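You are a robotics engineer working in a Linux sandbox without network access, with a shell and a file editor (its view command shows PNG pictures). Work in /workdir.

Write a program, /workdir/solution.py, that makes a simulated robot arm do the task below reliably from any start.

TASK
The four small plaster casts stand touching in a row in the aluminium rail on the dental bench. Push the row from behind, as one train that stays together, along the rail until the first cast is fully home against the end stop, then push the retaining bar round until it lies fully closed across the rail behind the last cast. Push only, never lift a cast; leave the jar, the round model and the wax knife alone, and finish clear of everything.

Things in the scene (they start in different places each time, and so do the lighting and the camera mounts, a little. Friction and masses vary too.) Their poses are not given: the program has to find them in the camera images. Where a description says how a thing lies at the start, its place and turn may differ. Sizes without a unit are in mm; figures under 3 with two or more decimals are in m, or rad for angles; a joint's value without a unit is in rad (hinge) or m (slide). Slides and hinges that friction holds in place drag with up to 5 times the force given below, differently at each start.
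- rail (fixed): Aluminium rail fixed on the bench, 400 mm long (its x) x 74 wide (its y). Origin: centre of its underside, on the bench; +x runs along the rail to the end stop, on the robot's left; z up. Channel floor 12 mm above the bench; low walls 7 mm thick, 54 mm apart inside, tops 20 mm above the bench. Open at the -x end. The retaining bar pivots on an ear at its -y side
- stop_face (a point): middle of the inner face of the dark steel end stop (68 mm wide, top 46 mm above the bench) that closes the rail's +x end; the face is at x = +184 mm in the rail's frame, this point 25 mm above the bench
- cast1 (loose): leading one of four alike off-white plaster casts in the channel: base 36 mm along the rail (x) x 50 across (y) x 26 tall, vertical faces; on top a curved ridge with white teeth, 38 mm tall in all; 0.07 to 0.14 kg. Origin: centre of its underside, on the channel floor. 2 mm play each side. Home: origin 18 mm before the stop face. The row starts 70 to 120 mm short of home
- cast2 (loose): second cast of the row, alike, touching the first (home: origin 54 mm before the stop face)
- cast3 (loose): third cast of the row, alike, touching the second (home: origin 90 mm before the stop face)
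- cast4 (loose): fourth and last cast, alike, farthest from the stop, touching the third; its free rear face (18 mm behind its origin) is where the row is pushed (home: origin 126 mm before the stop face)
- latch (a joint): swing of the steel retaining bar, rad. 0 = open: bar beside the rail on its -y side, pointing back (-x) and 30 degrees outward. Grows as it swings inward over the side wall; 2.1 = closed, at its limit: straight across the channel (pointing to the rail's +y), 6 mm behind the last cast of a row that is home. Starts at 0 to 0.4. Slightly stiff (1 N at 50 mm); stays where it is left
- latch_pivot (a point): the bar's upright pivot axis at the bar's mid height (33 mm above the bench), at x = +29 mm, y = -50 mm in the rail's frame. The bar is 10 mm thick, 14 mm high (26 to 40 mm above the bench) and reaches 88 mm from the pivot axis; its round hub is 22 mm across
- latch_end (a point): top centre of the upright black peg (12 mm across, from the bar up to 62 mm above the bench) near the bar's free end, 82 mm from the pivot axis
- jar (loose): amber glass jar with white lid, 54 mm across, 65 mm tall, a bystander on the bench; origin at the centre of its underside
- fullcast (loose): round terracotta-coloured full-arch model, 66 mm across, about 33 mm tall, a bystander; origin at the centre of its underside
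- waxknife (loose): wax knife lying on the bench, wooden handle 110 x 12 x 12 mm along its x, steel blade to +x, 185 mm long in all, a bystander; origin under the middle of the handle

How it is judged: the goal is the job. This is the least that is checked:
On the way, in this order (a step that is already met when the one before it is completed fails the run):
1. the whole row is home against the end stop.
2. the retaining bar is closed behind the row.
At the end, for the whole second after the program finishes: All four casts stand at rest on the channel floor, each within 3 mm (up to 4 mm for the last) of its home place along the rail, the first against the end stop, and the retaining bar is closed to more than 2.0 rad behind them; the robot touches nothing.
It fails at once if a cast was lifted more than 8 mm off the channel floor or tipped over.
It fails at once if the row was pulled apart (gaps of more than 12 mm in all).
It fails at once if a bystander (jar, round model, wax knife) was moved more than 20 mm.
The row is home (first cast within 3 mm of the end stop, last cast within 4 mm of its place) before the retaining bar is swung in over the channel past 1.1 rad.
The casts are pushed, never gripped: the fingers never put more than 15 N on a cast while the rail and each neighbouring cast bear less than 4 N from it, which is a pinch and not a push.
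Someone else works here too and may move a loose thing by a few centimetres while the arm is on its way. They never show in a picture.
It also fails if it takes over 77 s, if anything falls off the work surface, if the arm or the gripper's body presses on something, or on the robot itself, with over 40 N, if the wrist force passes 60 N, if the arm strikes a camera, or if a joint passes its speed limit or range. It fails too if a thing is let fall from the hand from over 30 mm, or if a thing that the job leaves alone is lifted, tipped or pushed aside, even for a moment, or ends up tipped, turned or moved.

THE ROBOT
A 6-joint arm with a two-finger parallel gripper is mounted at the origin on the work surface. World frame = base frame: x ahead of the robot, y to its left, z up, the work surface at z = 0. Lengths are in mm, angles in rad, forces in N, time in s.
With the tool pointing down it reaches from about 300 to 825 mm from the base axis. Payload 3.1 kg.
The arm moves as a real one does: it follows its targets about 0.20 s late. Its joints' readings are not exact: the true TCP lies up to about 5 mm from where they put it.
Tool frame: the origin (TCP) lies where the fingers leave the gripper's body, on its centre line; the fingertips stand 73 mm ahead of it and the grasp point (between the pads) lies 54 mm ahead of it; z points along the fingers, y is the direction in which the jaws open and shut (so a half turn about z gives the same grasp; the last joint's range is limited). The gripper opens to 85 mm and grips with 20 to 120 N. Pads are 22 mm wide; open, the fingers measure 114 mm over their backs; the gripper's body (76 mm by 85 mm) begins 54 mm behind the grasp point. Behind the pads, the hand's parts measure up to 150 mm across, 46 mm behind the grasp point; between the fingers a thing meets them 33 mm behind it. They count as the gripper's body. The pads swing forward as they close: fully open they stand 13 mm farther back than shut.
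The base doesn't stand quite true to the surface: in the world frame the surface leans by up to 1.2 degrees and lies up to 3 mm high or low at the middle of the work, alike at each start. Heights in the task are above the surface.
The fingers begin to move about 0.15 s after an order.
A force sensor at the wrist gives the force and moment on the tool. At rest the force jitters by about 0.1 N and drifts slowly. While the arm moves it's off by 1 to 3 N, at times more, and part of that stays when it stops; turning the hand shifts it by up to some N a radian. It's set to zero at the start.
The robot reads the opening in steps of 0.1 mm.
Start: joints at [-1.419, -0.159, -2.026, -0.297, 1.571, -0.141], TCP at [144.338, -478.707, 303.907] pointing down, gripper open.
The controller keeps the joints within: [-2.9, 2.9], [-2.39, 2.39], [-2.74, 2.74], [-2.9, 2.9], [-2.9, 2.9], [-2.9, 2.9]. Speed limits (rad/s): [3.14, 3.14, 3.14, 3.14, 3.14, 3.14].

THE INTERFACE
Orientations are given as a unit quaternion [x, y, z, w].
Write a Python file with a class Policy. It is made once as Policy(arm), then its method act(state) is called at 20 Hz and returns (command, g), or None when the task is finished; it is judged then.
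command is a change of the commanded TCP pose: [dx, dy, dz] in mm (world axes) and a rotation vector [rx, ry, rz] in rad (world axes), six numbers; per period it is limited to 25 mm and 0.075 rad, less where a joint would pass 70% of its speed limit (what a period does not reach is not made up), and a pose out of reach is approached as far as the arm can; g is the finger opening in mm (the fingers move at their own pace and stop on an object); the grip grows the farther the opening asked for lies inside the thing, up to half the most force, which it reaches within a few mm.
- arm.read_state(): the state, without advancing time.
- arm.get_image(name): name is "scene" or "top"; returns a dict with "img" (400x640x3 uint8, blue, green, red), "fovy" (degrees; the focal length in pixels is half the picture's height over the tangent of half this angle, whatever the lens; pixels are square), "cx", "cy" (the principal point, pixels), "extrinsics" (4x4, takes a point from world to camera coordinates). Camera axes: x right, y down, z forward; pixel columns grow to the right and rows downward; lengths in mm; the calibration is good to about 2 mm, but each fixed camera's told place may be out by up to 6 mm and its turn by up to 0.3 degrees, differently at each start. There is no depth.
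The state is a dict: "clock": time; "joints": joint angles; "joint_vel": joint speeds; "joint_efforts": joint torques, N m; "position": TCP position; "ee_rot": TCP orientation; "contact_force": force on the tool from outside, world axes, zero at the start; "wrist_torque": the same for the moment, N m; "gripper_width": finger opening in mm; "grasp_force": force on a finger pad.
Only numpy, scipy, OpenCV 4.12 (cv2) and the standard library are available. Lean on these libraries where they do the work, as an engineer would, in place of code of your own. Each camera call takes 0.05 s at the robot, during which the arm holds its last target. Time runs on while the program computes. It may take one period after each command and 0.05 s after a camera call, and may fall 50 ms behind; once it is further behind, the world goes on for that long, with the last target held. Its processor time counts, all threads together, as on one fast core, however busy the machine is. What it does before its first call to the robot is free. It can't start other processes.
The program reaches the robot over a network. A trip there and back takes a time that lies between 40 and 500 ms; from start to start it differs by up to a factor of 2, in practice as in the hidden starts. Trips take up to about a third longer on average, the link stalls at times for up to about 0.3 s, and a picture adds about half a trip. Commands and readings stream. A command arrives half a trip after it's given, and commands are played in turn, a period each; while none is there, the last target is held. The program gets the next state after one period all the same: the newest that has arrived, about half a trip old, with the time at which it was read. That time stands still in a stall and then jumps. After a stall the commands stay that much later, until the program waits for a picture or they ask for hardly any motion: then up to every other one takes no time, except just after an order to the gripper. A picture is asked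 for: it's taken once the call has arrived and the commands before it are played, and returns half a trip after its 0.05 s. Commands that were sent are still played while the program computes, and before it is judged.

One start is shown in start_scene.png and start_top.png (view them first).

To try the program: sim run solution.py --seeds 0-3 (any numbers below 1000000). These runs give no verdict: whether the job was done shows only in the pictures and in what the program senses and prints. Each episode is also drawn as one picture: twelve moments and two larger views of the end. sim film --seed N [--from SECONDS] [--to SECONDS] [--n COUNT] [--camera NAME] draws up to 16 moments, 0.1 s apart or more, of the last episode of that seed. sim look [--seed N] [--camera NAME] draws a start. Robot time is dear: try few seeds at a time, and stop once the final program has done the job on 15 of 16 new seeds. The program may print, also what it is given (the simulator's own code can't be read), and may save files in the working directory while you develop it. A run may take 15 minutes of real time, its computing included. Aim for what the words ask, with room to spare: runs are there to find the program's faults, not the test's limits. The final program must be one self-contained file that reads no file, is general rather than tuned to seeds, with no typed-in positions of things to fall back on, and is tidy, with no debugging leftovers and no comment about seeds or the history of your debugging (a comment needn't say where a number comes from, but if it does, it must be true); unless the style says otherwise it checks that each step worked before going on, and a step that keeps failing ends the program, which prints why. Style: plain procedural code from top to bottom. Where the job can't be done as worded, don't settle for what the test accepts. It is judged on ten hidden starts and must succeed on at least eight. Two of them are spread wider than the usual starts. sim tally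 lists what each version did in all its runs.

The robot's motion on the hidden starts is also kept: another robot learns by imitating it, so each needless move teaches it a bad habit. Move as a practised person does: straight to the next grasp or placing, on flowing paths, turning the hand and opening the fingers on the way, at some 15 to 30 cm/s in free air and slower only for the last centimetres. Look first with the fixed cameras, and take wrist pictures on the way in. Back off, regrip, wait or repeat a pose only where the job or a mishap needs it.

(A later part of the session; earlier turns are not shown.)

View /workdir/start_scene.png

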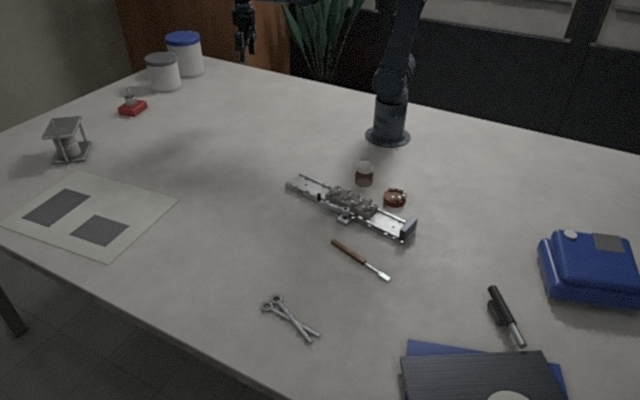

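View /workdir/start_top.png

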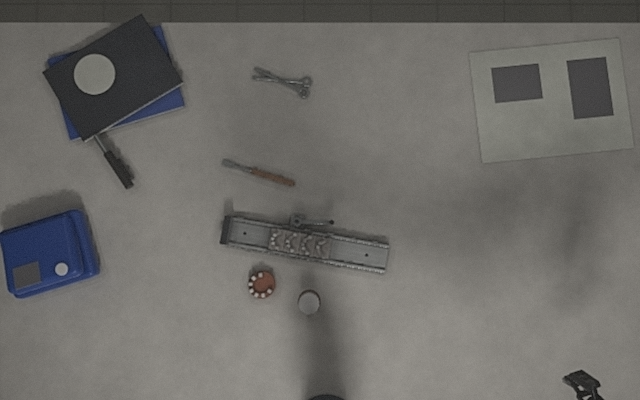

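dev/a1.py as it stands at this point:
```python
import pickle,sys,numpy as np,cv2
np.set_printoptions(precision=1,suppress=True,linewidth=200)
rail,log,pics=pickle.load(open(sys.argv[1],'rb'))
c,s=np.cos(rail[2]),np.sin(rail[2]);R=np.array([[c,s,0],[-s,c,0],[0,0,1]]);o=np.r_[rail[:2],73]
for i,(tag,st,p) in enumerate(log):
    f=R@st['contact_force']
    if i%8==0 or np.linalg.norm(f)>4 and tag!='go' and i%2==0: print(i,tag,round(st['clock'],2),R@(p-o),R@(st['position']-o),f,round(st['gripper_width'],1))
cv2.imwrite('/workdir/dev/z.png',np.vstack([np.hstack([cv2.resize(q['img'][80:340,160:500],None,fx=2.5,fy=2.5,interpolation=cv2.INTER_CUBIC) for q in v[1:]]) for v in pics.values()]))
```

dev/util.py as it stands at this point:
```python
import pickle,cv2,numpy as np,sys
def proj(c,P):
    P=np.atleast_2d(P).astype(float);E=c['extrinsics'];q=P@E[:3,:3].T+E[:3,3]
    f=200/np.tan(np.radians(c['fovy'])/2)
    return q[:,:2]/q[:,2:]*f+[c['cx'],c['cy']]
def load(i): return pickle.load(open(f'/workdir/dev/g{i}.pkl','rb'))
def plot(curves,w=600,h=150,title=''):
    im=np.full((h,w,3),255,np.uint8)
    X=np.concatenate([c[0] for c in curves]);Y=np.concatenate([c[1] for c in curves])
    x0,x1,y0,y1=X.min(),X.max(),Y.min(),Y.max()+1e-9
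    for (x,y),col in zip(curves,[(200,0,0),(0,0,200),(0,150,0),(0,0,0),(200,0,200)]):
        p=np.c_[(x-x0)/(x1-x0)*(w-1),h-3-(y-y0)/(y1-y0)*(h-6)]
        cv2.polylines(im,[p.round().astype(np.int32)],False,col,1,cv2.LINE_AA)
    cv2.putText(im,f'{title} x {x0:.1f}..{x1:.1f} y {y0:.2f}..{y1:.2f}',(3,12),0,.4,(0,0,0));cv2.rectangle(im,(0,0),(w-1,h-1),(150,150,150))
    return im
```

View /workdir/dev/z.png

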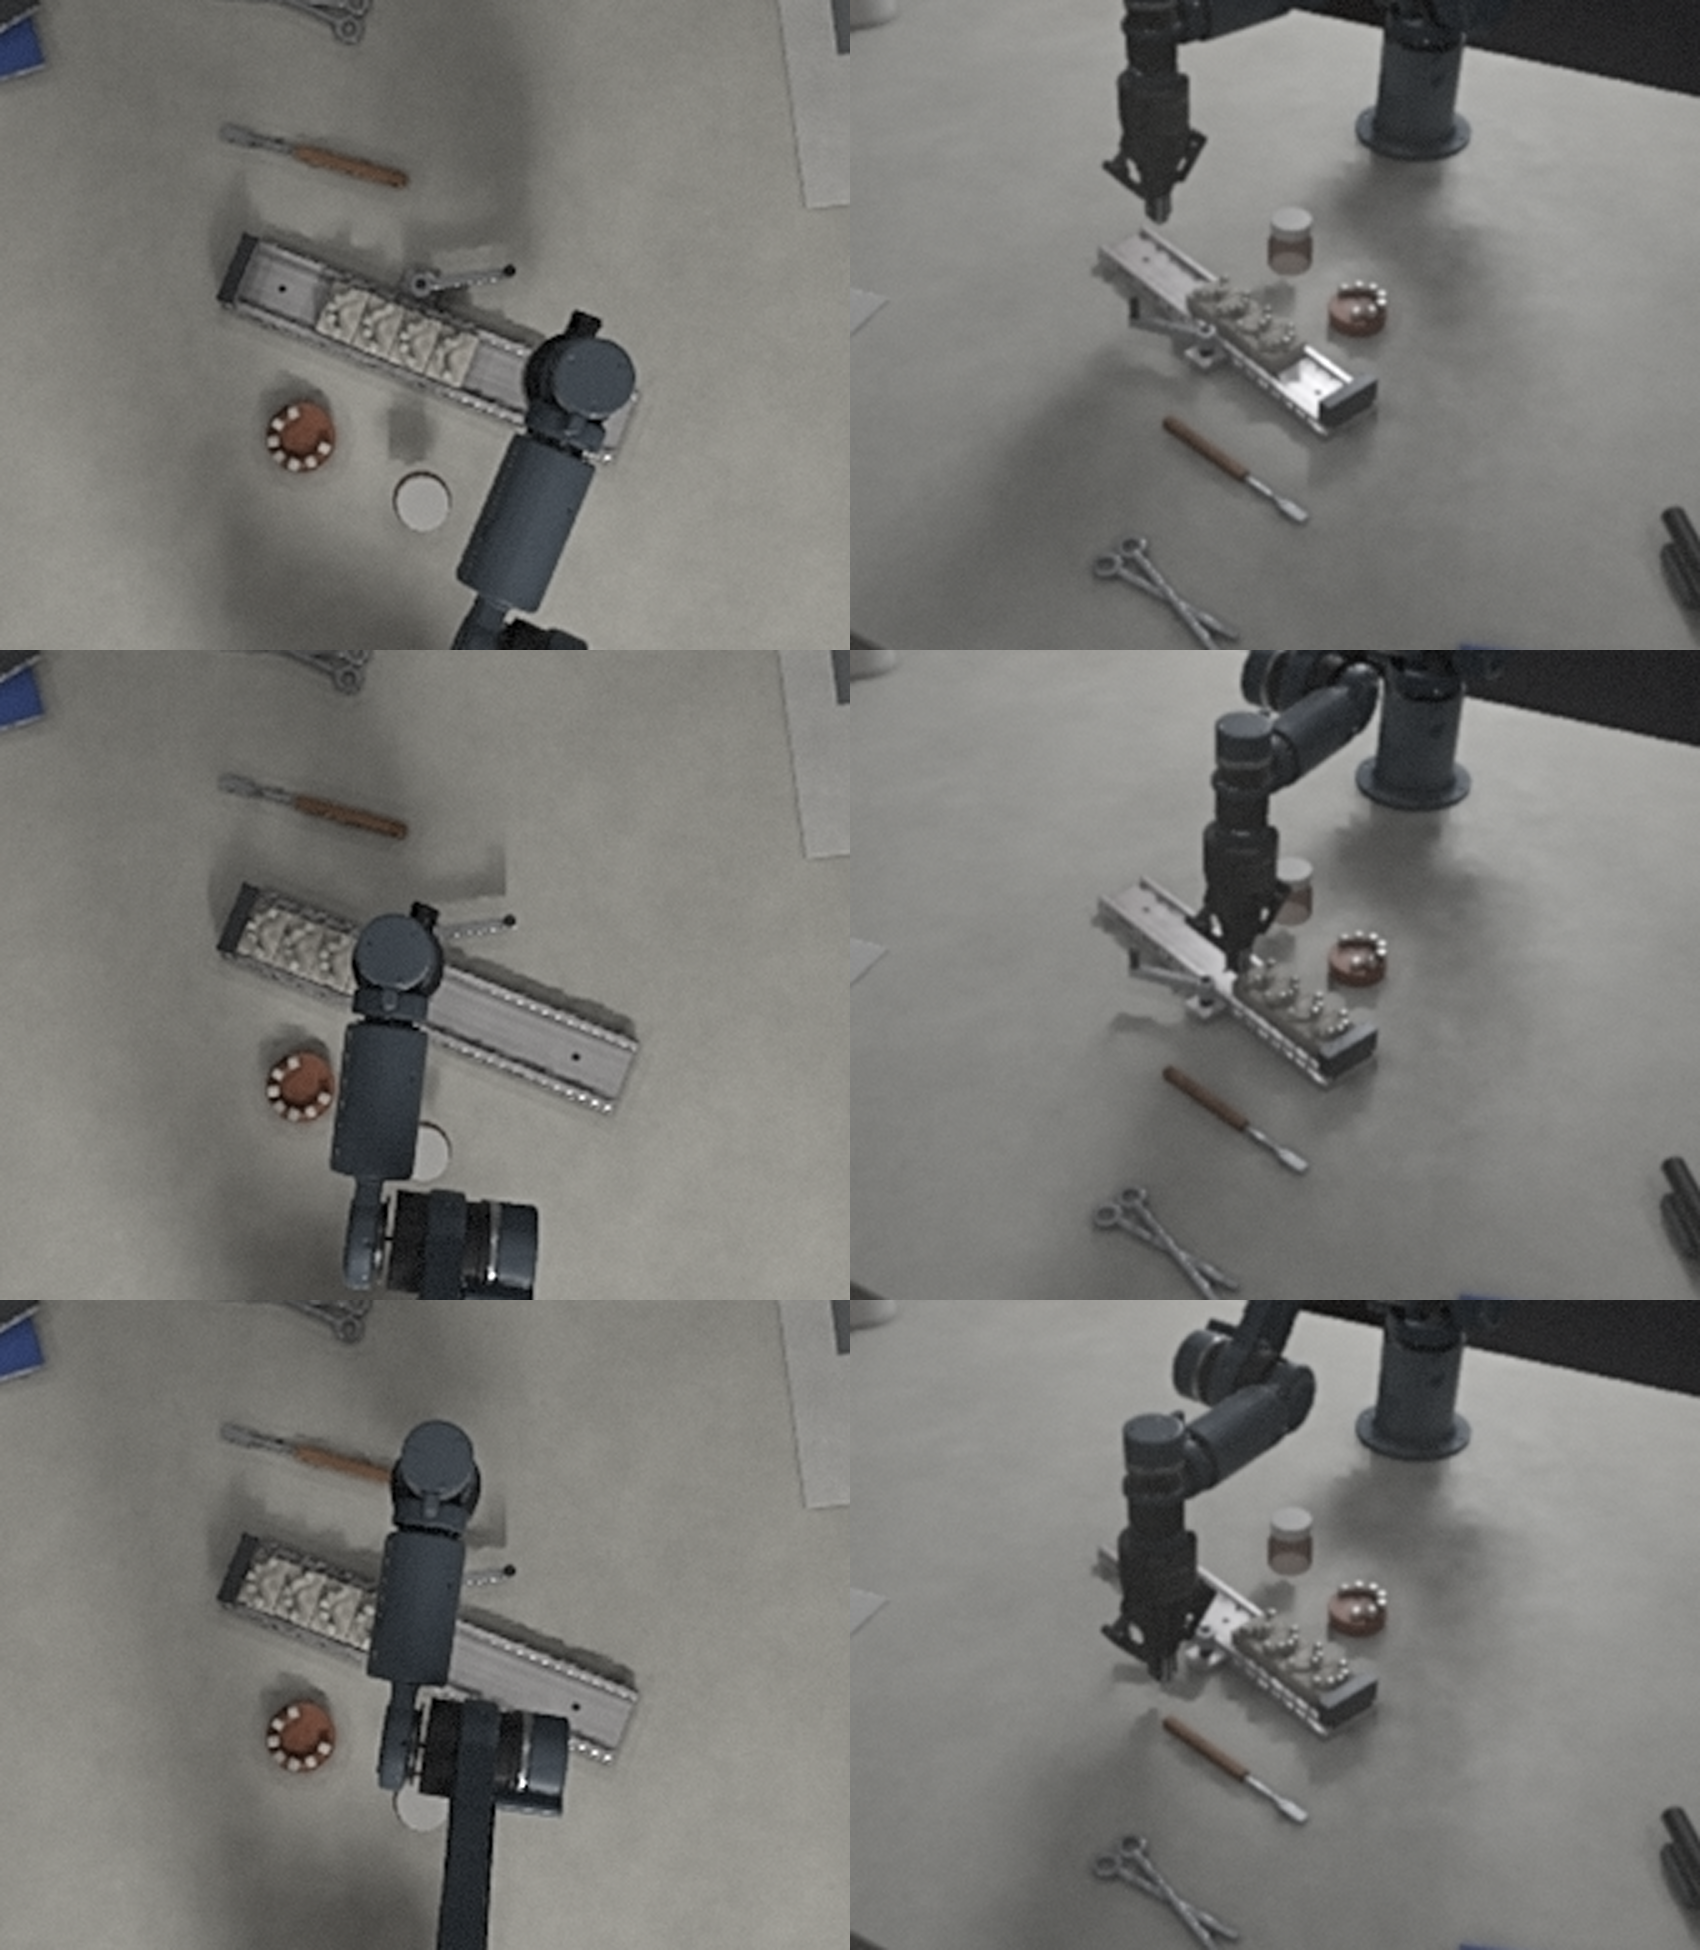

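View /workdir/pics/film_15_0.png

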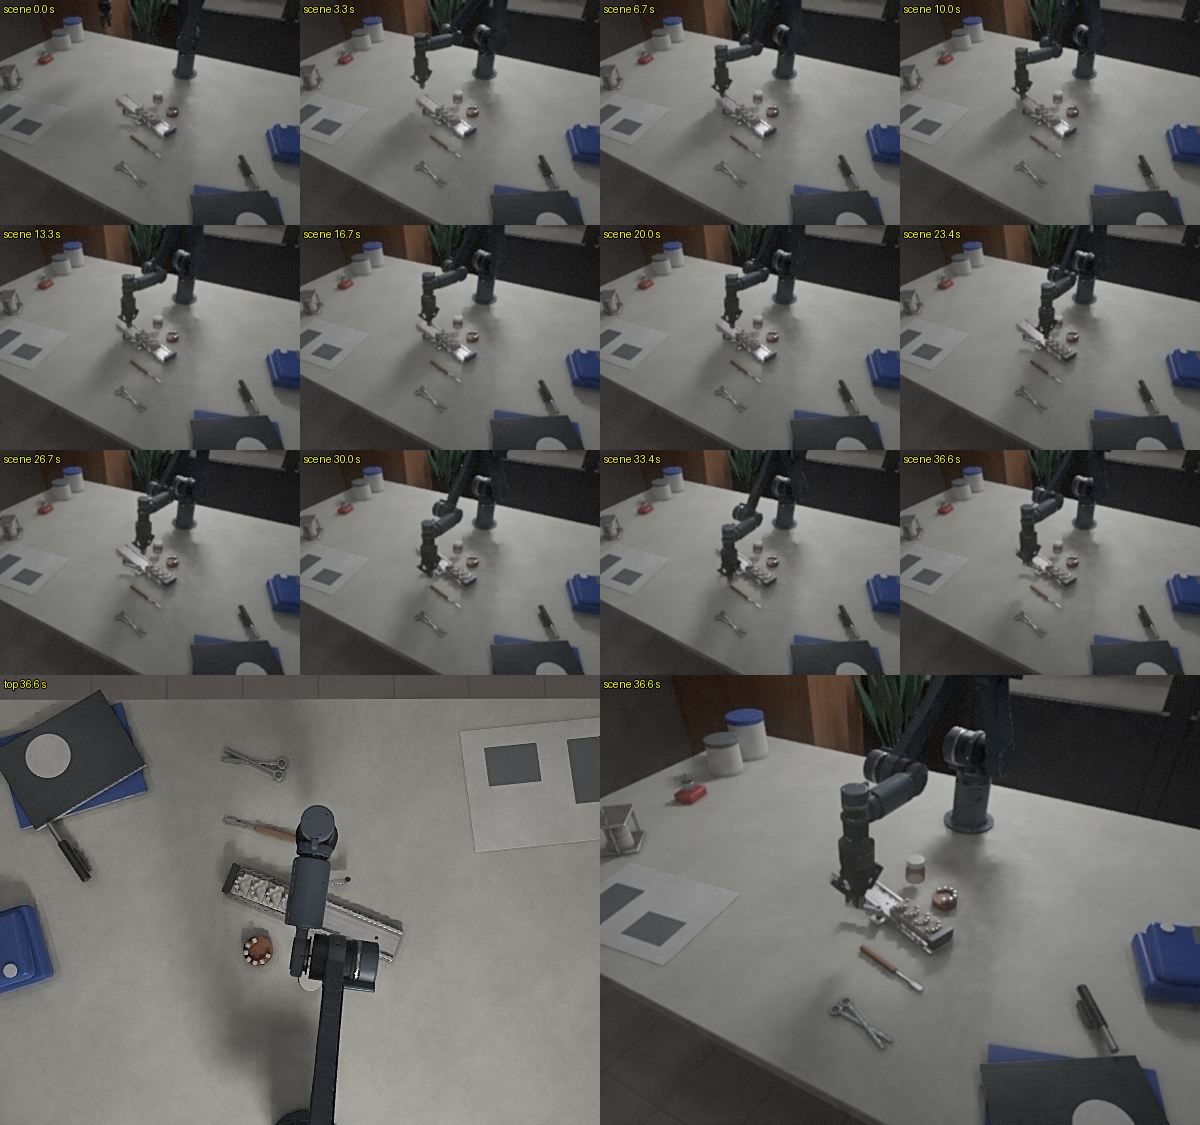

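```bash
cd /workdir; cat > dev/a2.py <<'E'
import pickle,sys,numpy as np,cv2
np.set_printoptions(precision=1,suppress=True,linewidth=200)
for fn in sys.argv[1:]:
  rail,log,pics=pickle.load(open(fn,'rb'))
  c,s=np.cos(rail[2]),np.sin(rail[2]);R=np.array([[c,s,0],[-s,c,0],[0,0,1]]);o=np.r_[rail[:2],73]
  last=None
  for i,(tag,st,p) in enumerate(log):
    if tag!=last: f0=st['contact_force'];done=False;last=tag
    if tag not in('go','push') and not done and np.linalg.norm(st['contact_force']-f0)>3:
        done=True;print(fn,tag,st['position']-[0,0,73],R@(st['position']-o),R@(st['contact_force']-f0),st['joints'])
E
python3 dev/a2.py dev/pr_*.pkl; python3 dev/a1.py dev/pr_421_115.pkl | grep -E "push|seat"
```

```text
dev/pr_421_115.pkl touch-175 [481.8 -50.2   6.7] [-176.2    1.3    6.7] [2.6 4.4 6.4] [-0.2  0.3 -2.3 -1.1  1.6  1. ]
dev/pr_421_115.pkl touch-115 [460.9   6.1   7.6] [-116.2    1.3    7.6] [1.7 3.4 5.2] [-0.1  0.3 -2.4 -1.1  1.6  1.1]
dev/pr_421_115.pkl seat [413.6 133.1  28.8] [19.4  1.4 28.8] [-3.5 -0.1 -0.2] [ 0.2  0.1 -2.5 -1.   1.6  1.4]
dev/pr_421_115.pkl touchB [509.6 189.9  -2.2] [  39.2 -108.5   -2.2] [0.3 5.4 6.7] [ 0.2  0.5 -2.1 -1.   1.6  1.4]
dev/pr_512_-18.pkl touch-175 [ 444.9 -181.6    5. ] [-176.8    0.2    5. ] [0.2 3.8 5.2] [-0.5  0.3 -2.4 -1.1  1.6  1.4]
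dev/pr_512_-18.pkl touch-115 [ 467.6 -126.1    5.7] [-116.8    0.2    5.7] [0.2 1.7 2.9] [-0.4  0.3 -2.3 -1.1  1.6  1.6]
dev/pr_512_-18.pkl seat [521.3   4.9  28.7] [24.8  0.2 28.7] [-2.8  0.8  0.9] [-0.1  0.3 -2.2 -1.   1.6  1.8]
dev/pr_512_-18.pkl touchB [627.9 -24.4  -5.8] [  38.1 -109.6   -5.8] [-1.   3.1  4.1] [-0.1  0.6 -1.9 -0.9  1.6  1.8]
352 push 18.38 [-114.9    0.    27. ] [-117.6   -1.1   52.2] [-0.3 -0.5  0.2] 0.0
360 push 18.81 [-107.6   -0.    27. ] [-116.6    0.7   30.3] [ 0.  -0.4  0.1] 0.0
368 push 19.19 [-83.1  -0.   27. ] [-110.     2.    27.3] [-0.2 -0.1  0. ] 0.0
376 push 19.6 [-46.7  -0.   27. ] [-85.3   1.4  28.3] [ 0.7 -1.4  0.2] 0.0
384 push 20.01 [-12.2  -0.   27. ] [-51.1   1.5  29. ] [-1.4  0.   0.9] 0.0
392 push 20.39 [ 8. -0. 27.] [-16.7   1.2  28.9] [-1.8 -0.3  1.7] 0.0
400 push 20.81 [12. -0. 27.] [ 5.5  1.4 28.8] [-1.5 -0.1  1.5] 0.0
408 seat 21.21 [15.2 -0.  27. ] [10.8  1.4 28.8] [-1.7 -0.3  1.8] 0.0
416 seat 21.58 [18.4 -0.  27. ] [13.6  1.4 28.8] [-1.6 -0.3  1.9] 0.0
424 seat 22.01 [21.6 -0.  27. ] [17.1  1.4 28.7] [-1.5 -0.3  1.5] 0.0
432 seat 22.41 [24.8 -0.  27. ] [19.4  1.4 28.8] [-6.7 -0.1  1.3] 0.0
434 seat 22.51 [25.6 -0.  27. ] [19.6  1.4 28.8] [-9.1  0.2  1.4] 0.0
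436 seat 22.6 [25.6 -0.  27. ] [19.7  1.4 28.9] [-10.6   0.2   1.5] 0.0
438 seat 22.71 [25.6 -0.  27. ] [19.9  1.4 28.9] [-12.9   0.3   1.3] 0.0
440 seat 22.81 [25.6 -0.  27. ] [20.   1.4 28.9] [-14.8   0.2   1.4] 0.0
442 seat 22.9 [25.6 -0.  27. ] [20.1  1.4 29. ] [-16.    0.2   1.4] 0.0
444 seat 23.01 [25.6 -0.  27. ] [20.2  1.4 29. ] [-16.5   0.2   1.4] 0.0
446 seat 23.12 [25.6 -0.  27. ] [20.2  1.4 29. ] [-16.7   0.2   1.4] 0.0
448 seat 23.18 [25.6 -0.  27. ] [20.2  1.4 29. ] [-16.7   0.3   1.4] 0.0
```

```bash
cd /workdir; python3 - <<'E'
import numpy as np
P=np.array([[481.8,-50.2,-5.3],[460.9,6.1,-4.4],[509.6,189.9,-2.2],[444.9,-181.6,-7],[467.6,-126.1,-6.3],[627.9,-24.4,-5.8]])
A=np.c_[np.ones(6),P[:,0]-500,P[:,1]];c=np.linalg.lstsq(A,P[:,2],rcond=None)[0];print(c,A@c-P[:,2])
E
cat > solution.py <<'E'
"""Push a row of plaster casts home along its rail, then swing the retaining bar shut behind it.

The top camera finds the rail, the row and the bar. The shut fingers glide into the channel, push
the row until they feel the end stop, hop over the bar and sweep it round until they feel its limit.
A last picture confirms the result.

Units: mm, rad, N, s. A rail pose is (x, y, yaw) in the world; points in the rail's frame have their
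z above the bench. Paths are those of the fingertips.
"""
import cv2
import numpy as np
from scipy import ndimage, optimize
from scipy.spatial.transform import Rotation

# The robot
PERIOD = 0.05
START_TCP = np.array([144.338, -478.707, 303.907])
TCP_ABOVE_TIP = np.array([0.0, 0.0, 73.0])
PAD_HALF_WIDTH = 11.0
FINGERS_SHUT = 0.0
WRIST_ABOVE_TIP = 370.0
BENCH_PLANE = (-0.0056, 0.0139, -1.96)  # z = a x + b y + c, fitted to fingertip touches

# The fixture, in the rail's frame
FLOOR_Z = 12.0
STOP_X, STOP_TOP_Z = 184.0, 46.0
ROW_LENGTH, CAST_BASE_TOP_Z = 144.0, 38.0
ROW_HOME_REAR = STOP_X - ROW_LENGTH
PIVOT = np.array([29.0, -50.0])
PEG_RADIUS, PEG_TOP_Z = 82.0, 62.0
BAR_OPEN_HEADING = np.radians(210.0)
BAR_CLOSED = 2.1
BAR_CLOSED_REAR = PIVOT[0] - 5.0
DARK_MARKS = np.array([[150.0, 0.0, FLOOR_Z], [-150.0, 0.0, FLOOR_Z], [*PIVOT, 42.0]])  # floor screws, pivot cap

# The motion
PUSH_Z = 27.0  # above the walls, below the tops of the bar and of the casts' bases
HOP_Z = 64.0
CLEAR_Z = 100.0
RUN_UP = 55.0  # free channel left behind the row, in case someone shifts the row after the picture
SWEEP_RADIUS = 62.0
SWEEP_RUN_UP = 0.65
FREE_SPEED, NEAR_SPEED, SWEEP_SPEED, PUSH_SPEED, SLOW_SPEED, CREEP_SPEED = 280.0, 160.0, 110.0, 80.0, 35.0, 10.0
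BLEND_PERIODS = 9
MAX_LEAD_PERIODS = 14

# The checks
STOP_FORCE = 10.0
COLLISION_FORCE = 20.0
HOME_WINDOW = 14.0  # how far camera and arm may disagree about the end stop
BAR_WINDOW = 3.5
ATTEMPTS = 3


class StepFailed(Exception):
    """A step of the job could not be done."""


# ---------------------------------------------------------------- geometry

def to_world(rail, points):
    points = np.asarray(points, float)
    cos, sin = np.cos(rail[2]), np.sin(rail[2])
    x = rail[0] + cos * points[..., 0] - sin * points[..., 1]
    y = rail[1] + sin * points[..., 0] + cos * points[..., 1]
    return np.stack([x, y, points[..., 2] + BENCH_PLANE[0] * x + BENCH_PLANE[1] * y + BENCH_PLANE[2]], -1)


def rail_axis(rail):
    return np.array([np.cos(rail[2]), np.sin(rail[2]), 0.0])


def along_rail(rail, point):
    return (point[:2] - rail[:2]) @ rail_axis(rail)[:2]


def around_pivot(bar_angles, radius, z):
    heading = BAR_OPEN_HEADING - bar_angles
    return np.c_[PIVOT + radius * np.c_[np.cos(heading), np.sin(heading)], np.full(len(heading), z)]


def grid(xs, ys, z):
    x, y = np.meshgrid(xs, ys)
    return np.stack([x, y, np.full(x.shape, z)], -1)


# ---------------------------------------------------------------- seeing

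def focal_length(shot):
    return shot["img"].shape[0] / 2 / np.tan(np.radians(shot["fovy"]) / 2)


def project(shot, points):
    extrinsics = np.asarray(shot["extrinsics"])
    seen = points @ extrinsics[:3, :3].T + extrinsics[:3, 3]
    return seen[..., :2] / seen[..., 2:] * focal_length(shot) + [shot["cx"], shot["cy"]]


def unproject(shot, pixels, z):
    """World points at height z that are seen at the given pixels."""
    camera = np.linalg.inv(shot["extrinsics"])
    rays = np.c_[(pixels - [shot["cx"], shot["cy"]]) / focal_length(shot), np.ones(len(pixels))] @ camera[:3, :3].T
    return camera[:3, 3] + rays * (z - camera[2, 3]) / rays[:, 2:]


def sample(image, shot, rail, points):
    """Values of a one-channel image at points of the rail's frame."""
    pixels = project(shot, to_world(rail, points))
    return ndimage.map_coordinates(image, [pixels[..., 1], pixels[..., 0]], order=1, mode="nearest")


def log_grey(shot):
    grey = cv2.cvtColor(shot["img"], cv2.COLOR_BGR2GRAY).astype(np.float32)
    return np.log(cv2.GaussianBlur(grey, (0, 0), 0.7) + 5)


def dark_spots(grey):
    """How much darker each pixel is than its surroundings in every direction."""
    diagonal = np.eye(7, dtype=np.uint8)
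    lines = (np.ones((1, 9), np.uint8), np.ones((9, 1), np.uint8), diagonal, np.flipud(diagonal).copy())
    return np.min([cv2.morphologyEx(grey, cv2.MORPH_CLOSE, line) for line in lines], axis=0) - grey


def rail_guesses(shot, spots):
    """Rail poses, end stop to the robot's left, that put two of the dark marks on spots in the picture."""
    peaks = np.argwhere((spots == cv2.dilate(spots, np.ones((5, 5)))) & (spots > 0.25))[:, ::-1]
    places = [unproject(shot, peaks, z)[:, :2] for z in DARK_MARKS[:, 2]]
    guesses = []
    for i, j in ((0, 1), (0, 2), (1, 2)):
        span = DARK_MARKS[i, :2] - DARK_MARKS[j, :2]
        spans = places[i][:, None] - places[j][None]
        for a, b in np.argwhere(abs(np.linalg.norm(spans, axis=2) - np.linalg.norm(span)) < 6):
            yaw = np.arctan2(spans[a, b, 1], spans[a, b, 0]) - np.arctan2(span[1], span[0])
            if np.sin(yaw) > 0:
                guesses.append(np.r_[places[i][a] - to_world((0, 0, yaw), DARK_MARKS[i])[:2], yaw])
    return guesses


def find_rail(shot):
    """The rail's pose from its two floor screws, pivot cap and dark end stop, or None."""
    grey = log_grey(shot)
    spots = dark_spots(grey)
    near_spot = np.minimum(cv2.dilate(spots, np.ones((3, 3))), 0.6)
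    stop_top = grid(STOP_X + np.array([5, 8, 11]), np.linspace(-26, 26, 9), STOP_TOP_Z)
    open_floor = grid(np.arange(-185, -120, 10), [-14, 14], FLOOR_Z)
    best, best_score = None, 1.5
    for guess in rail_guesses(shot, spots):
        score = sample(near_spot, shot, guess, DARK_MARKS).sum()
        if score + 0.6 > best_score:
            floor_grey = np.median(sample(grey, shot, guess, open_floor))
            stop_grey = np.percentile(sample(grey, shot, guess, stop_top), 80)
            score += min(floor_grey - stop_grey, 0.6)
            if score > best_score:
                best, best_score = guess, score
    if best is None:
        return None
    smooth = cv2.GaussianBlur(spots, (0, 0), 0.8)
    simplex = best + np.vstack([np.zeros(3), np.diag([1.5, 1.5, 0.01])])
    return optimize.minimize(lambda rail: -sample(smooth, shot, rail, DARK_MARKS).sum(), best, method="Nelder-Mead",
                             options={"initial_simplex": simplex, "xatol": 0.05, "fatol": 1e-3}).x


def find_row(shot, rail):
    """The x of the row's rear face, or None. Plaster is yellower than aluminium."""
    blue, green, red = cv2.split(np.log(shot["img"].astype(np.float32) + 5))
    xs = np.arange(-180.0, STOP_X + 10)
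    strip = grid(xs, np.arange(-20, 21, 2), CAST_BASE_TOP_Z)
    yellow = sample((red + green) / 2 - blue, shot, rail, strip).mean(axis=0)
    bare, plaster = np.percentile(yellow, [30, 80])
    if plaster - bare < 0.02:
        return None
    cover = np.convolve(np.clip(yellow, bare, plaster), np.ones(int(ROW_LENGTH) + 1), "valid")
    return xs[cover.argmax()]


def find_bar(shot, rail):
    """The bar's angle from its black peg, or None."""
    angles = np.arange(-0.15, BAR_CLOSED + 0.15, 0.01)
    spots = cv2.GaussianBlur(dark_spots(log_grey(shot)), (0, 0), 0.8)
    darkness = sample(spots, shot, rail, around_pivot(angles, PEG_RADIUS, PEG_TOP_Z))
    return angles[darkness.argmax()] if darkness.max() > 0.25 else None


def look(arm, rail=None):
    """Picture, rail pose, the row's rear x and the bar's angle. The fixed rail need be found only once."""
    for _ in range(ATTEMPTS):
        shot = arm.get_image("top")
        pose = find_rail(shot) if rail is None else rail
        if pose is not None:
            row_rear, bar_angle = find_row(shot, pose), find_bar(shot, pose)
            if row_rear is not None and bar_angle is not None:
                return shot, pose, row_rear, bar_angle
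    raise StepFailed("the top camera does not show the rail, the row and the bar")


# ---------------------------------------------------------------- moving

def tip_position(robot):
    return robot["state"]["position"] - TCP_ABOVE_TIP


def step_to(robot, point, turn=(0.0, 0.0, 0.0)):
    """The command that moves the fingertips' target to a point."""
    move, robot["target"] = point - robot["target"], point
    return np.r_[move, turn], FINGERS_SHUT


def plan(robot, legs):
    """A path through the legs (end point, speed), one point a period, with corners and speed changes
    blended. Also returns the period in which each leg ends."""
    corners = np.array([robot["target"]] + [point for point, _ in legs])
    durations = np.linalg.norm(np.diff(corners, axis=0), axis=1) / [speed for _, speed in legs]
    times = BLEND_PERIODS // 2 + np.r_[0, np.cumsum(durations)] / PERIOD
    periods = np.arange(np.ceil(times[-1]) + BLEND_PERIODS // 2 + 1)
    path = np.stack([np.interp(periods, times, axis) for axis in corners.T], -1)
    window = np.hanning(BLEND_PERIODS + 2)[1:-1]
    return ndimage.convolve1d(path, window / window.sum(), axis=0, mode="nearest"), times[1:].astype(int)


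def stroke(robot, rail, legs, feel_after_leg, turn=np.zeros(3)):
    """Follow the legs, turning the hand during the first, until something firm is felt. The last leg
    creeps along the rail. Returns the fingertips' x on the rail where they were stopped, or None."""
    path, leg_ends = plan(robot, legs)
    progress = np.minimum(np.arange(len(path) + 1) / max(leg_ends[0], 1), 1)
    turn_shares = np.diff(1 - np.cos(np.pi * progress)) / 2
    axis, free_force = rail_axis(rail), None
    index = 0
    for _ in range(len(path) + 60):
        if index == leg_ends[feel_after_leg]:
            free_force = robot["state"]["contact_force"]
        if free_force is not None:
            force = robot["state"]["contact_force"] - free_force
            if -force @ axis > STOP_FORCE or np.linalg.norm(force) > COLLISION_FORCE:
                touch = tip_position(robot)
                yield step_to(robot, touch)
                return along_rail(rail, touch)
        # The arm is stiff and the readings come late: while creeping, the target must not run far ahead.
        creeping = index > leg_ends[-2]
        if creeping and (path[max(index - MAX_LEAD_PERIODS, 0)] - tip_position(robot)) @ axis > 0:
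            yield step_to(robot, robot["target"])
            continue
        yield step_to(robot, path[index], turn * turn_shares[index])
        index += 1
        if index == len(path):
            break
    return None


def lift_off(robot, rail, z):
    """Legs that ease back from whatever was pushed and then rise to a height."""
    back = robot["target"] - 12 * rail_axis(rail)
    above = np.r_[back[:2], to_world(rail, (0, 0, z))[2]]
    return [(back, PUSH_SPEED / 2), (above, NEAR_SPEED)]


def withdraw(robot, rail, shot):
    """Go up and back, far enough that the wrist does not hide the closed bar from the top camera."""
    peg = to_world(rail, around_pivot(np.array([BAR_CLOSED]), PEG_RADIUS, PEG_TOP_Z))
    sight_line = unproject(shot, project(shot, peg), CLEAR_Z + WRIST_ABOVE_TIP)[0]
    x = min(along_rail(rail, sight_line), PIVOT[0]) - 120
    path, _ = plan(robot, lift_off(robot, rail, HOP_Z) + [(to_world(rail, (x, 0, CLEAR_Z)), FREE_SPEED)])
    for point in path:
        yield step_to(robot, point)
    for _ in range(30):
        if np.linalg.norm(tip_position(robot) - robot["target"]) < 25:
            break
        yield step_to(robot, robot["target"])


# ---------------------------------------------------------------- the job

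def push_row(robot, rail, row_rear):
    """Glide in behind the row and push it up to the end stop. Returns the fingertips' x when stopped."""
    axis, down = rail_axis(rail), np.array([0.0, 0.0, -1.0])
    pads_across_rail = Rotation.from_matrix(np.c_[-axis, np.cross(axis, down), down])
    turn = (pads_across_rail * Rotation.from_quat(robot["state"]["ee_rot"]).inv()).as_rotvec()
    landing = row_rear - PAD_HALF_WIDTH - RUN_UP
    home = ROW_HOME_REAR - PAD_HALF_WIDTH
    legs = [((landing - 45, 0, PUSH_Z + 40), FREE_SPEED),
            ((landing, 0, PUSH_Z), NEAR_SPEED),
            ((home - 28, 0, PUSH_Z), PUSH_SPEED),
            ((home - 14, 0, PUSH_Z), SLOW_SPEED),
            ((home + HOME_WINDOW + 8, 0, PUSH_Z), CREEP_SPEED)]
    return (yield from stroke(robot, rail, [(to_world(rail, p), speed) for p, speed in legs], 1, turn))


def close_bar(robot, rail, bar_angle, shift, lead_in):
    """Come down outside the bar and sweep it round to its limit. Returns the fingertips' x when stopped.
    shift is how much farther along the rail things were felt than seen."""
    closed = BAR_CLOSED_REAR - PAD_HALF_WIDTH + shift
    arc = around_pivot(np.linspace(bar_angle - SWEEP_RUN_UP, BAR_CLOSED - 0.5, 24), SWEEP_RADIUS, PUSH_Z)
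    arc[:, 0] += shift
    legs = [((*arc[0, :2], HOP_Z), NEAR_SPEED)]
    legs += [(point, SWEEP_SPEED) for point in arc]
    legs += [((closed - 4, *arc[-1, 1:]), SLOW_SPEED), ((closed + 12, *arc[-1, 1:]), CREEP_SPEED)]
    return (yield from stroke(robot, rail, lead_in + [(to_world(rail, p), speed) for p, speed in legs], len(lead_in)))


def job(arm, robot):
    shot, rail, row_rear, bar_angle = look(arm)

    for _ in range(ATTEMPTS):
        touch = yield from push_row(robot, rail, row_rear)
        shift = None if touch is None else touch + PAD_HALF_WIDTH - ROW_HOME_REAR
        if shift is not None and abs(shift) < HOME_WINDOW:
            break
        print("The end stop was not felt where it should be.")
        yield from withdraw(robot, rail, shot)
        shot, rail, row_rear, bar_angle = look(arm, rail)
    else:
        raise StepFailed("the row does not go home against the end stop")
    print(f"Row home: end stop felt {shift:+.1f} mm from where it was seen.")

    lead_in = lift_off(robot, rail, HOP_Z)
    for _ in range(ATTEMPTS):
        touch = yield from close_bar(robot, rail, bar_angle, shift, lead_in)
        short = None if touch is None else BAR_CLOSED_REAR + shift - touch - PAD_HALF_WIDTH
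        yield from withdraw(robot, rail, shot)
        shot, rail, row_rear, bar_angle = look(arm, rail)
        print(short, row_rear, bar_angle)
        if bar_angle > BAR_CLOSED - 0.06:
            break
        print(f"The bar stands at only {bar_angle:.2f} rad.")
        lead_in = []
    else:
        raise StepFailed("the bar does not close")

    if ROW_HOME_REAR - row_rear > 4:
        raise StepFailed(f"the bar is closed, but the row looks {ROW_HOME_REAR - row_rear:.0f} mm short of home")
    print(f"Done: the row is home and the bar is closed at {bar_angle:.2f} rad.")


class Policy:
    def __init__(self, arm):
        self.robot = {"state": None, "target": START_TCP - TCP_ABOVE_TIP}
        self.commands = job(arm, self.robot)

    def act(self, state):
        self.robot["state"] = state
        try:
            return next(self.commands, None)
        except StepFailed as failure:
            print(f"Stopped: {failure}.")
            return None
E
cat > dev/log_tail.py <<'E'

import pickle
_P=Policy
class Policy(_P):
    def __init__(s,arm):
        s.log=[];s.pics=[]
        class A:
            def get_image(_,n):
                r=arm.get_image(n);s.pics.append(r);return r
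        super().__init__(A())
    def act(s,st):
        r=super().act(st);s.log.append((st,s.robot['target'].copy()))
        if r is None:
            rail=find_rail(s.pics[0]);fn='/workdir/dev/r_%d_%d.pkl'%(rail[0],rail[1]);print(fn,np.degrees(rail[2]).round(1)%360,find_row(s.pics[0],rail),find_bar(s.pics[0],rail).round(2))
            pickle.dump((rail,s.log,s.pics),open(fn,'wb'))
        return r
E
cat > dev/a3.py <<'E'
import pickle,sys,numpy as np,cv2
from util import plot
np.set_printoptions(precision=1,suppress=True,linewidth=200)
T=[]
for fn in sys.argv[1:]:
  rail,log,pics=pickle.load(open(fn,'rb'))
  c,s=np.cos(rail[2]),np.sin(rail[2]);R=np.array([[c,s,0],[-s,c,0],[0,0,1]]);o=np.r_[rail[:2],0]
  t=np.array([l[0]['clock'] for l in log]);P=np.array([R@(l[0]['position']-o-[0,0,73]) for l in log]);F=np.array([R@l[0]['contact_force'] for l in log])
  k=np.r_[True,np.diff(t)>0.02];t,P,F=t[k],P[k],F[k]
  v=np.linalg.norm(np.diff(P,axis=0),axis=1)/np.diff(t);m=P[:,0]>-200
  T.append(np.hstack([plot([(t,F[:,i]) for i in range(3)],600,260,fn[4:]),plot([(t[1:],v)],450,260,'v'),plot([(t[m],P[m,i]) for i in range(3)],450,260,'pos'),pics[-1]['img'][80:340,130:530]]))
cv2.imwrite('/workdir/dev/z.png',np.vstack(T))
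E
cat solution.py dev/log_tail.py > dev/logged.py; sim run dev/logged.py --seeds 0-3; python3 dev/a3.py dev/r_*.pkl
```

View /workdir/dev/z.png

```text
[-4.74328273 -0.00562021  0.01385578] [-0.03655495 -0.03901244  0.03397521  0.05018164 -0.00840145 -0.00018801]
seed 0: ran (13.63 s)
  peaks (forces smoothed over 0.04 s; joint_speed as a share of its limit): {'wrist_N': 20.11, 'joint_speed': 0.35}
  printed:
    Row home: end stop felt -3.3 mm from where it was seen.
    -0.40336109648358054 36.0 2.070000000000002
    Done: the row is home and the bar is closed at 2.07 rad.
    /workdir/dev/r_512_-18.pkl 67.6 -40.0 0.01
seed 1: ran (14.11 s)
  peaks (forces smoothed over 0.04 s; joint_speed as a share of its limit): {'wrist_N': 18.78, 'joint_speed': 0.21}
  printed:
    Row home: end stop felt -9.6 mm from where it was seen.
    Stopped: the top camera does not show the rail, the row and the bar.
    /workdir/dev/r_421_115.pkl 110.4 -69.0 0.31
seed 2: ran (14.09 s)
  peaks (forces smoothed over 0.04 s; joint_speed as a share of its limit): {'wrist_N': 29.98, 'joint_speed': 0.33}
  printed:
    Row home: end stop felt -4.5 mm from where it was seen.
    -0.1674389349942249 34.0 2.100000000000002
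    Stopped: the bar is closed, but the row looks 6 mm short of home.
    /workdir/dev/r_503_63.pkl 71.4 -53.0 0.14
seed 3: ran (14.97 s)
  peaks (forces smoothed over 0.04 s; joint_speed as a share of its limit): {'wrist_N': 17.86, 'joint_speed': 0.24}
  printed:
    Row home: end stop felt +4.4 mm from where it was seen.
    -0.27826163984433094 36.0 2.0800000000000023
    Done: the row is home and the bar is closed at 2.08 rad.
    /workdir/dev/r_430_33.pkl 94.1 -76.0 0.01
seed 0 drawn, picture: /workdir/pics/film_19_0.png
seed 1 drawn, picture: /workdir/pics/film_19_1.png
seed 2 drawn, picture: /workdir/pics/film_19_2.png
seed 3 drawn, picture: /workdir/pics/film_19_3.png
4 run
```

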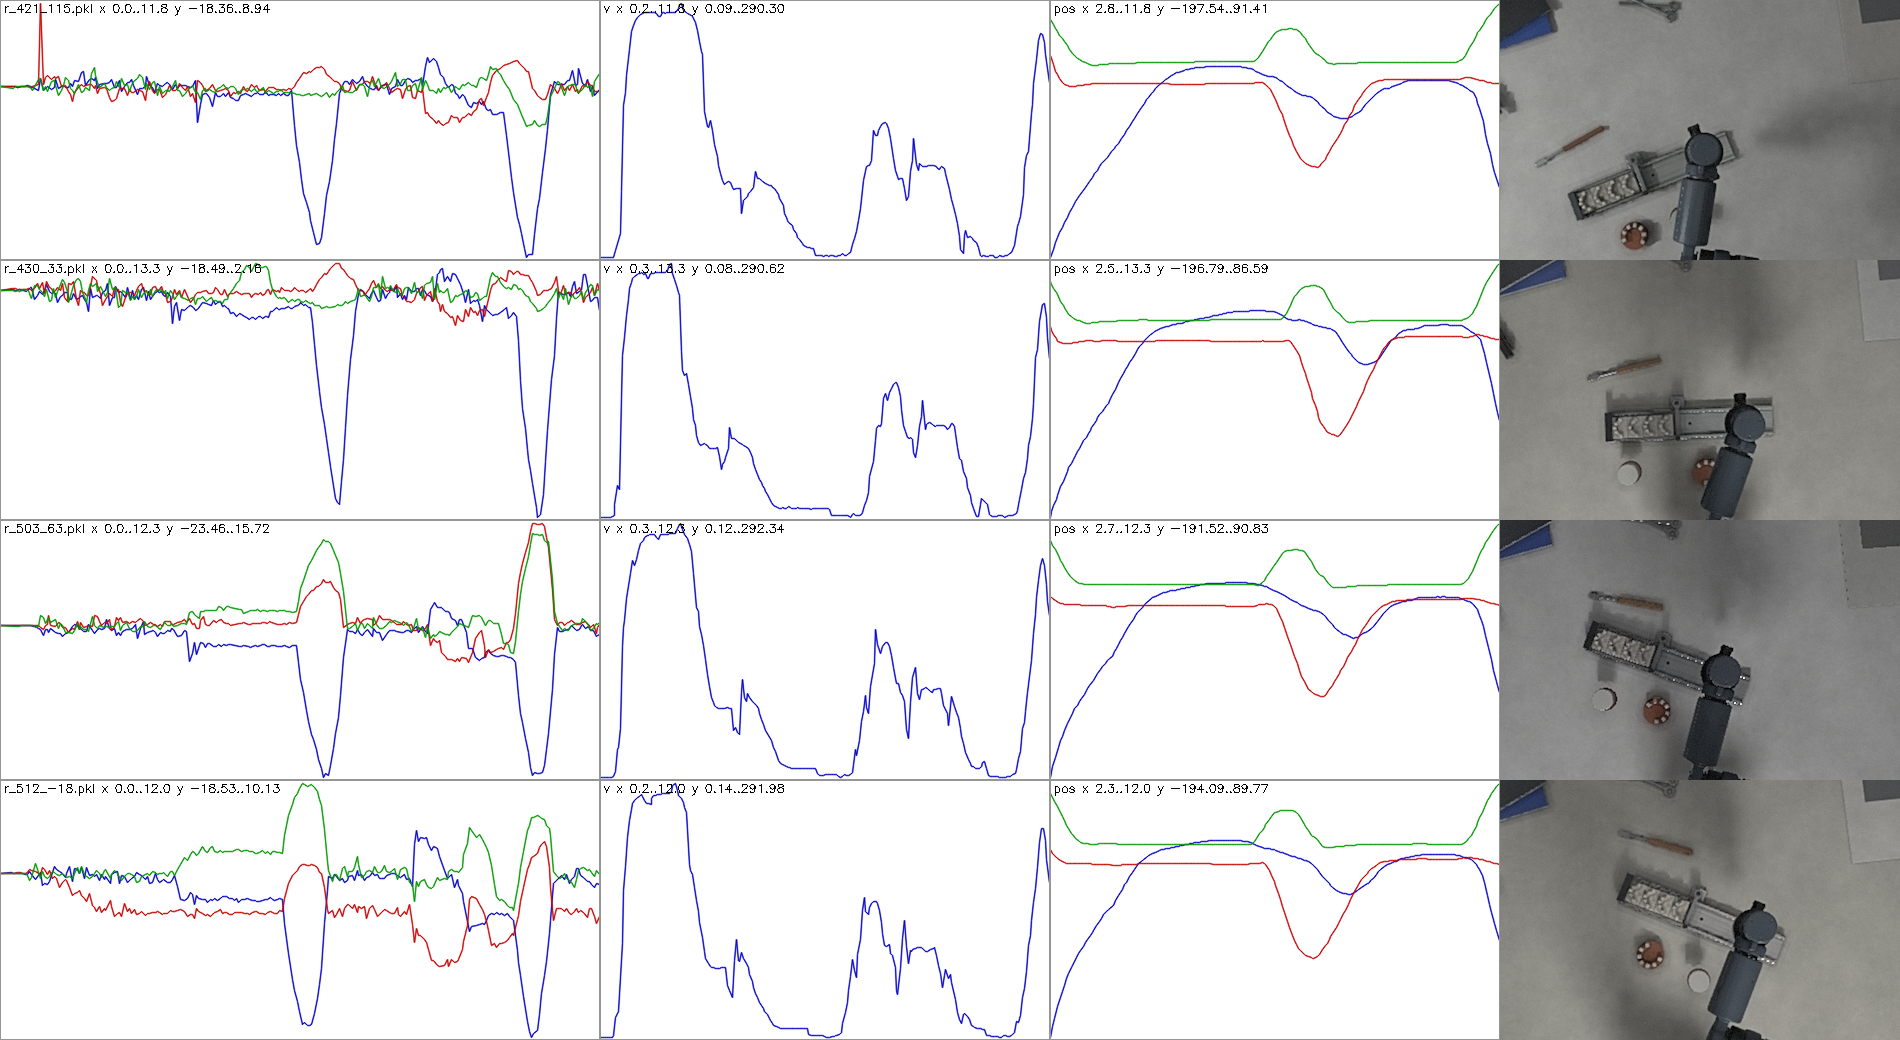

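```bash
cd /workdir; cat > dev/a4.py <<'E'
import pickle,sys;sys.path.insert(0,'/workdir')
from solution import *
from util import plot
T=[]
for fn in sys.argv[1:]:
  rail,log,pics=pickle.load(open(fn,'rb'));shot=pics[-1]
  uv=project(shot,to_world(rail,grid(np.arange(-30,215,.4),np.arange(55,-70,-.4),38.))).astype(np.float32)
  im=cv2.convertScaleAbs(cv2.remap(shot['img'],uv,None,cv2.INTER_CUBIC),alpha=1.7);h=im.shape[0]
  b,g,r=cv2.split(np.log(shot["img"].astype(np.float32)+5));xs=np.arange(-30,215.);st=grid(xs,np.arange(-20,21,2),38.)
  y=sample((r+g)/2-b,shot,rail,st).mean(0);l=sample(g,shot,rail,st).mean(0)
  a=np.arange(-.15,2.25,.01);G=log_grey(shot);P=around_pivot(a,82,62.)
  sp=sample(cv2.GaussianBlur(dark_spots(G),(0,0),.8),shot,rail,P);d=sample(G,shot,rail,P)
  T.append(np.hstack([im,plot([(xs,y),(xs,(l-l.mean())/10)],613,h),plot([(a,sp),(a,np.median(d)-d)],500,h)]))
cv2.imwrite('/workdir/dev/z.png',np.vstack(T))
E
python3 dev/a4.py dev/r_*.pkl; python3 -c "
import pickle
r,l,p=pickle.load(open('dev/r_421_115.pkl','rb'))
for s,_ in l[8:18]: print(round(s['clock'],2),s['contact_force'].round(1),s['gripper_width'],s['grasp_force'])"
```

View /workdir/dev/z.png

```text
0.58 [ 0.1  0.  -0.1] 76.57 0.0
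0.64 [-0.  -0.1 -0.4] 68.63999999999999 0.0
0.66 [-0.   0.4 -0.9] 66.3 0.0
0.76 [-0.1 -0.4  0.7] 51.61 0.0
0.79 [-8.7 -2.3  0.8] 46.54 0.0
0.85 [-0.1 -0.5 -0.4] 37.43999999999999 0.0
0.88 [-0.8 -0.5  0. ] 32.239999999999995 0.0
0.93 [-1.2 -0.4 -0.5] 25.609999999999996 0.0
1.01 [-0.6 -0.6  0.6] 12.219999999999999 0.0
1.06 [-1.  -0.5  0.6] 4.679999999999999 0.0
```

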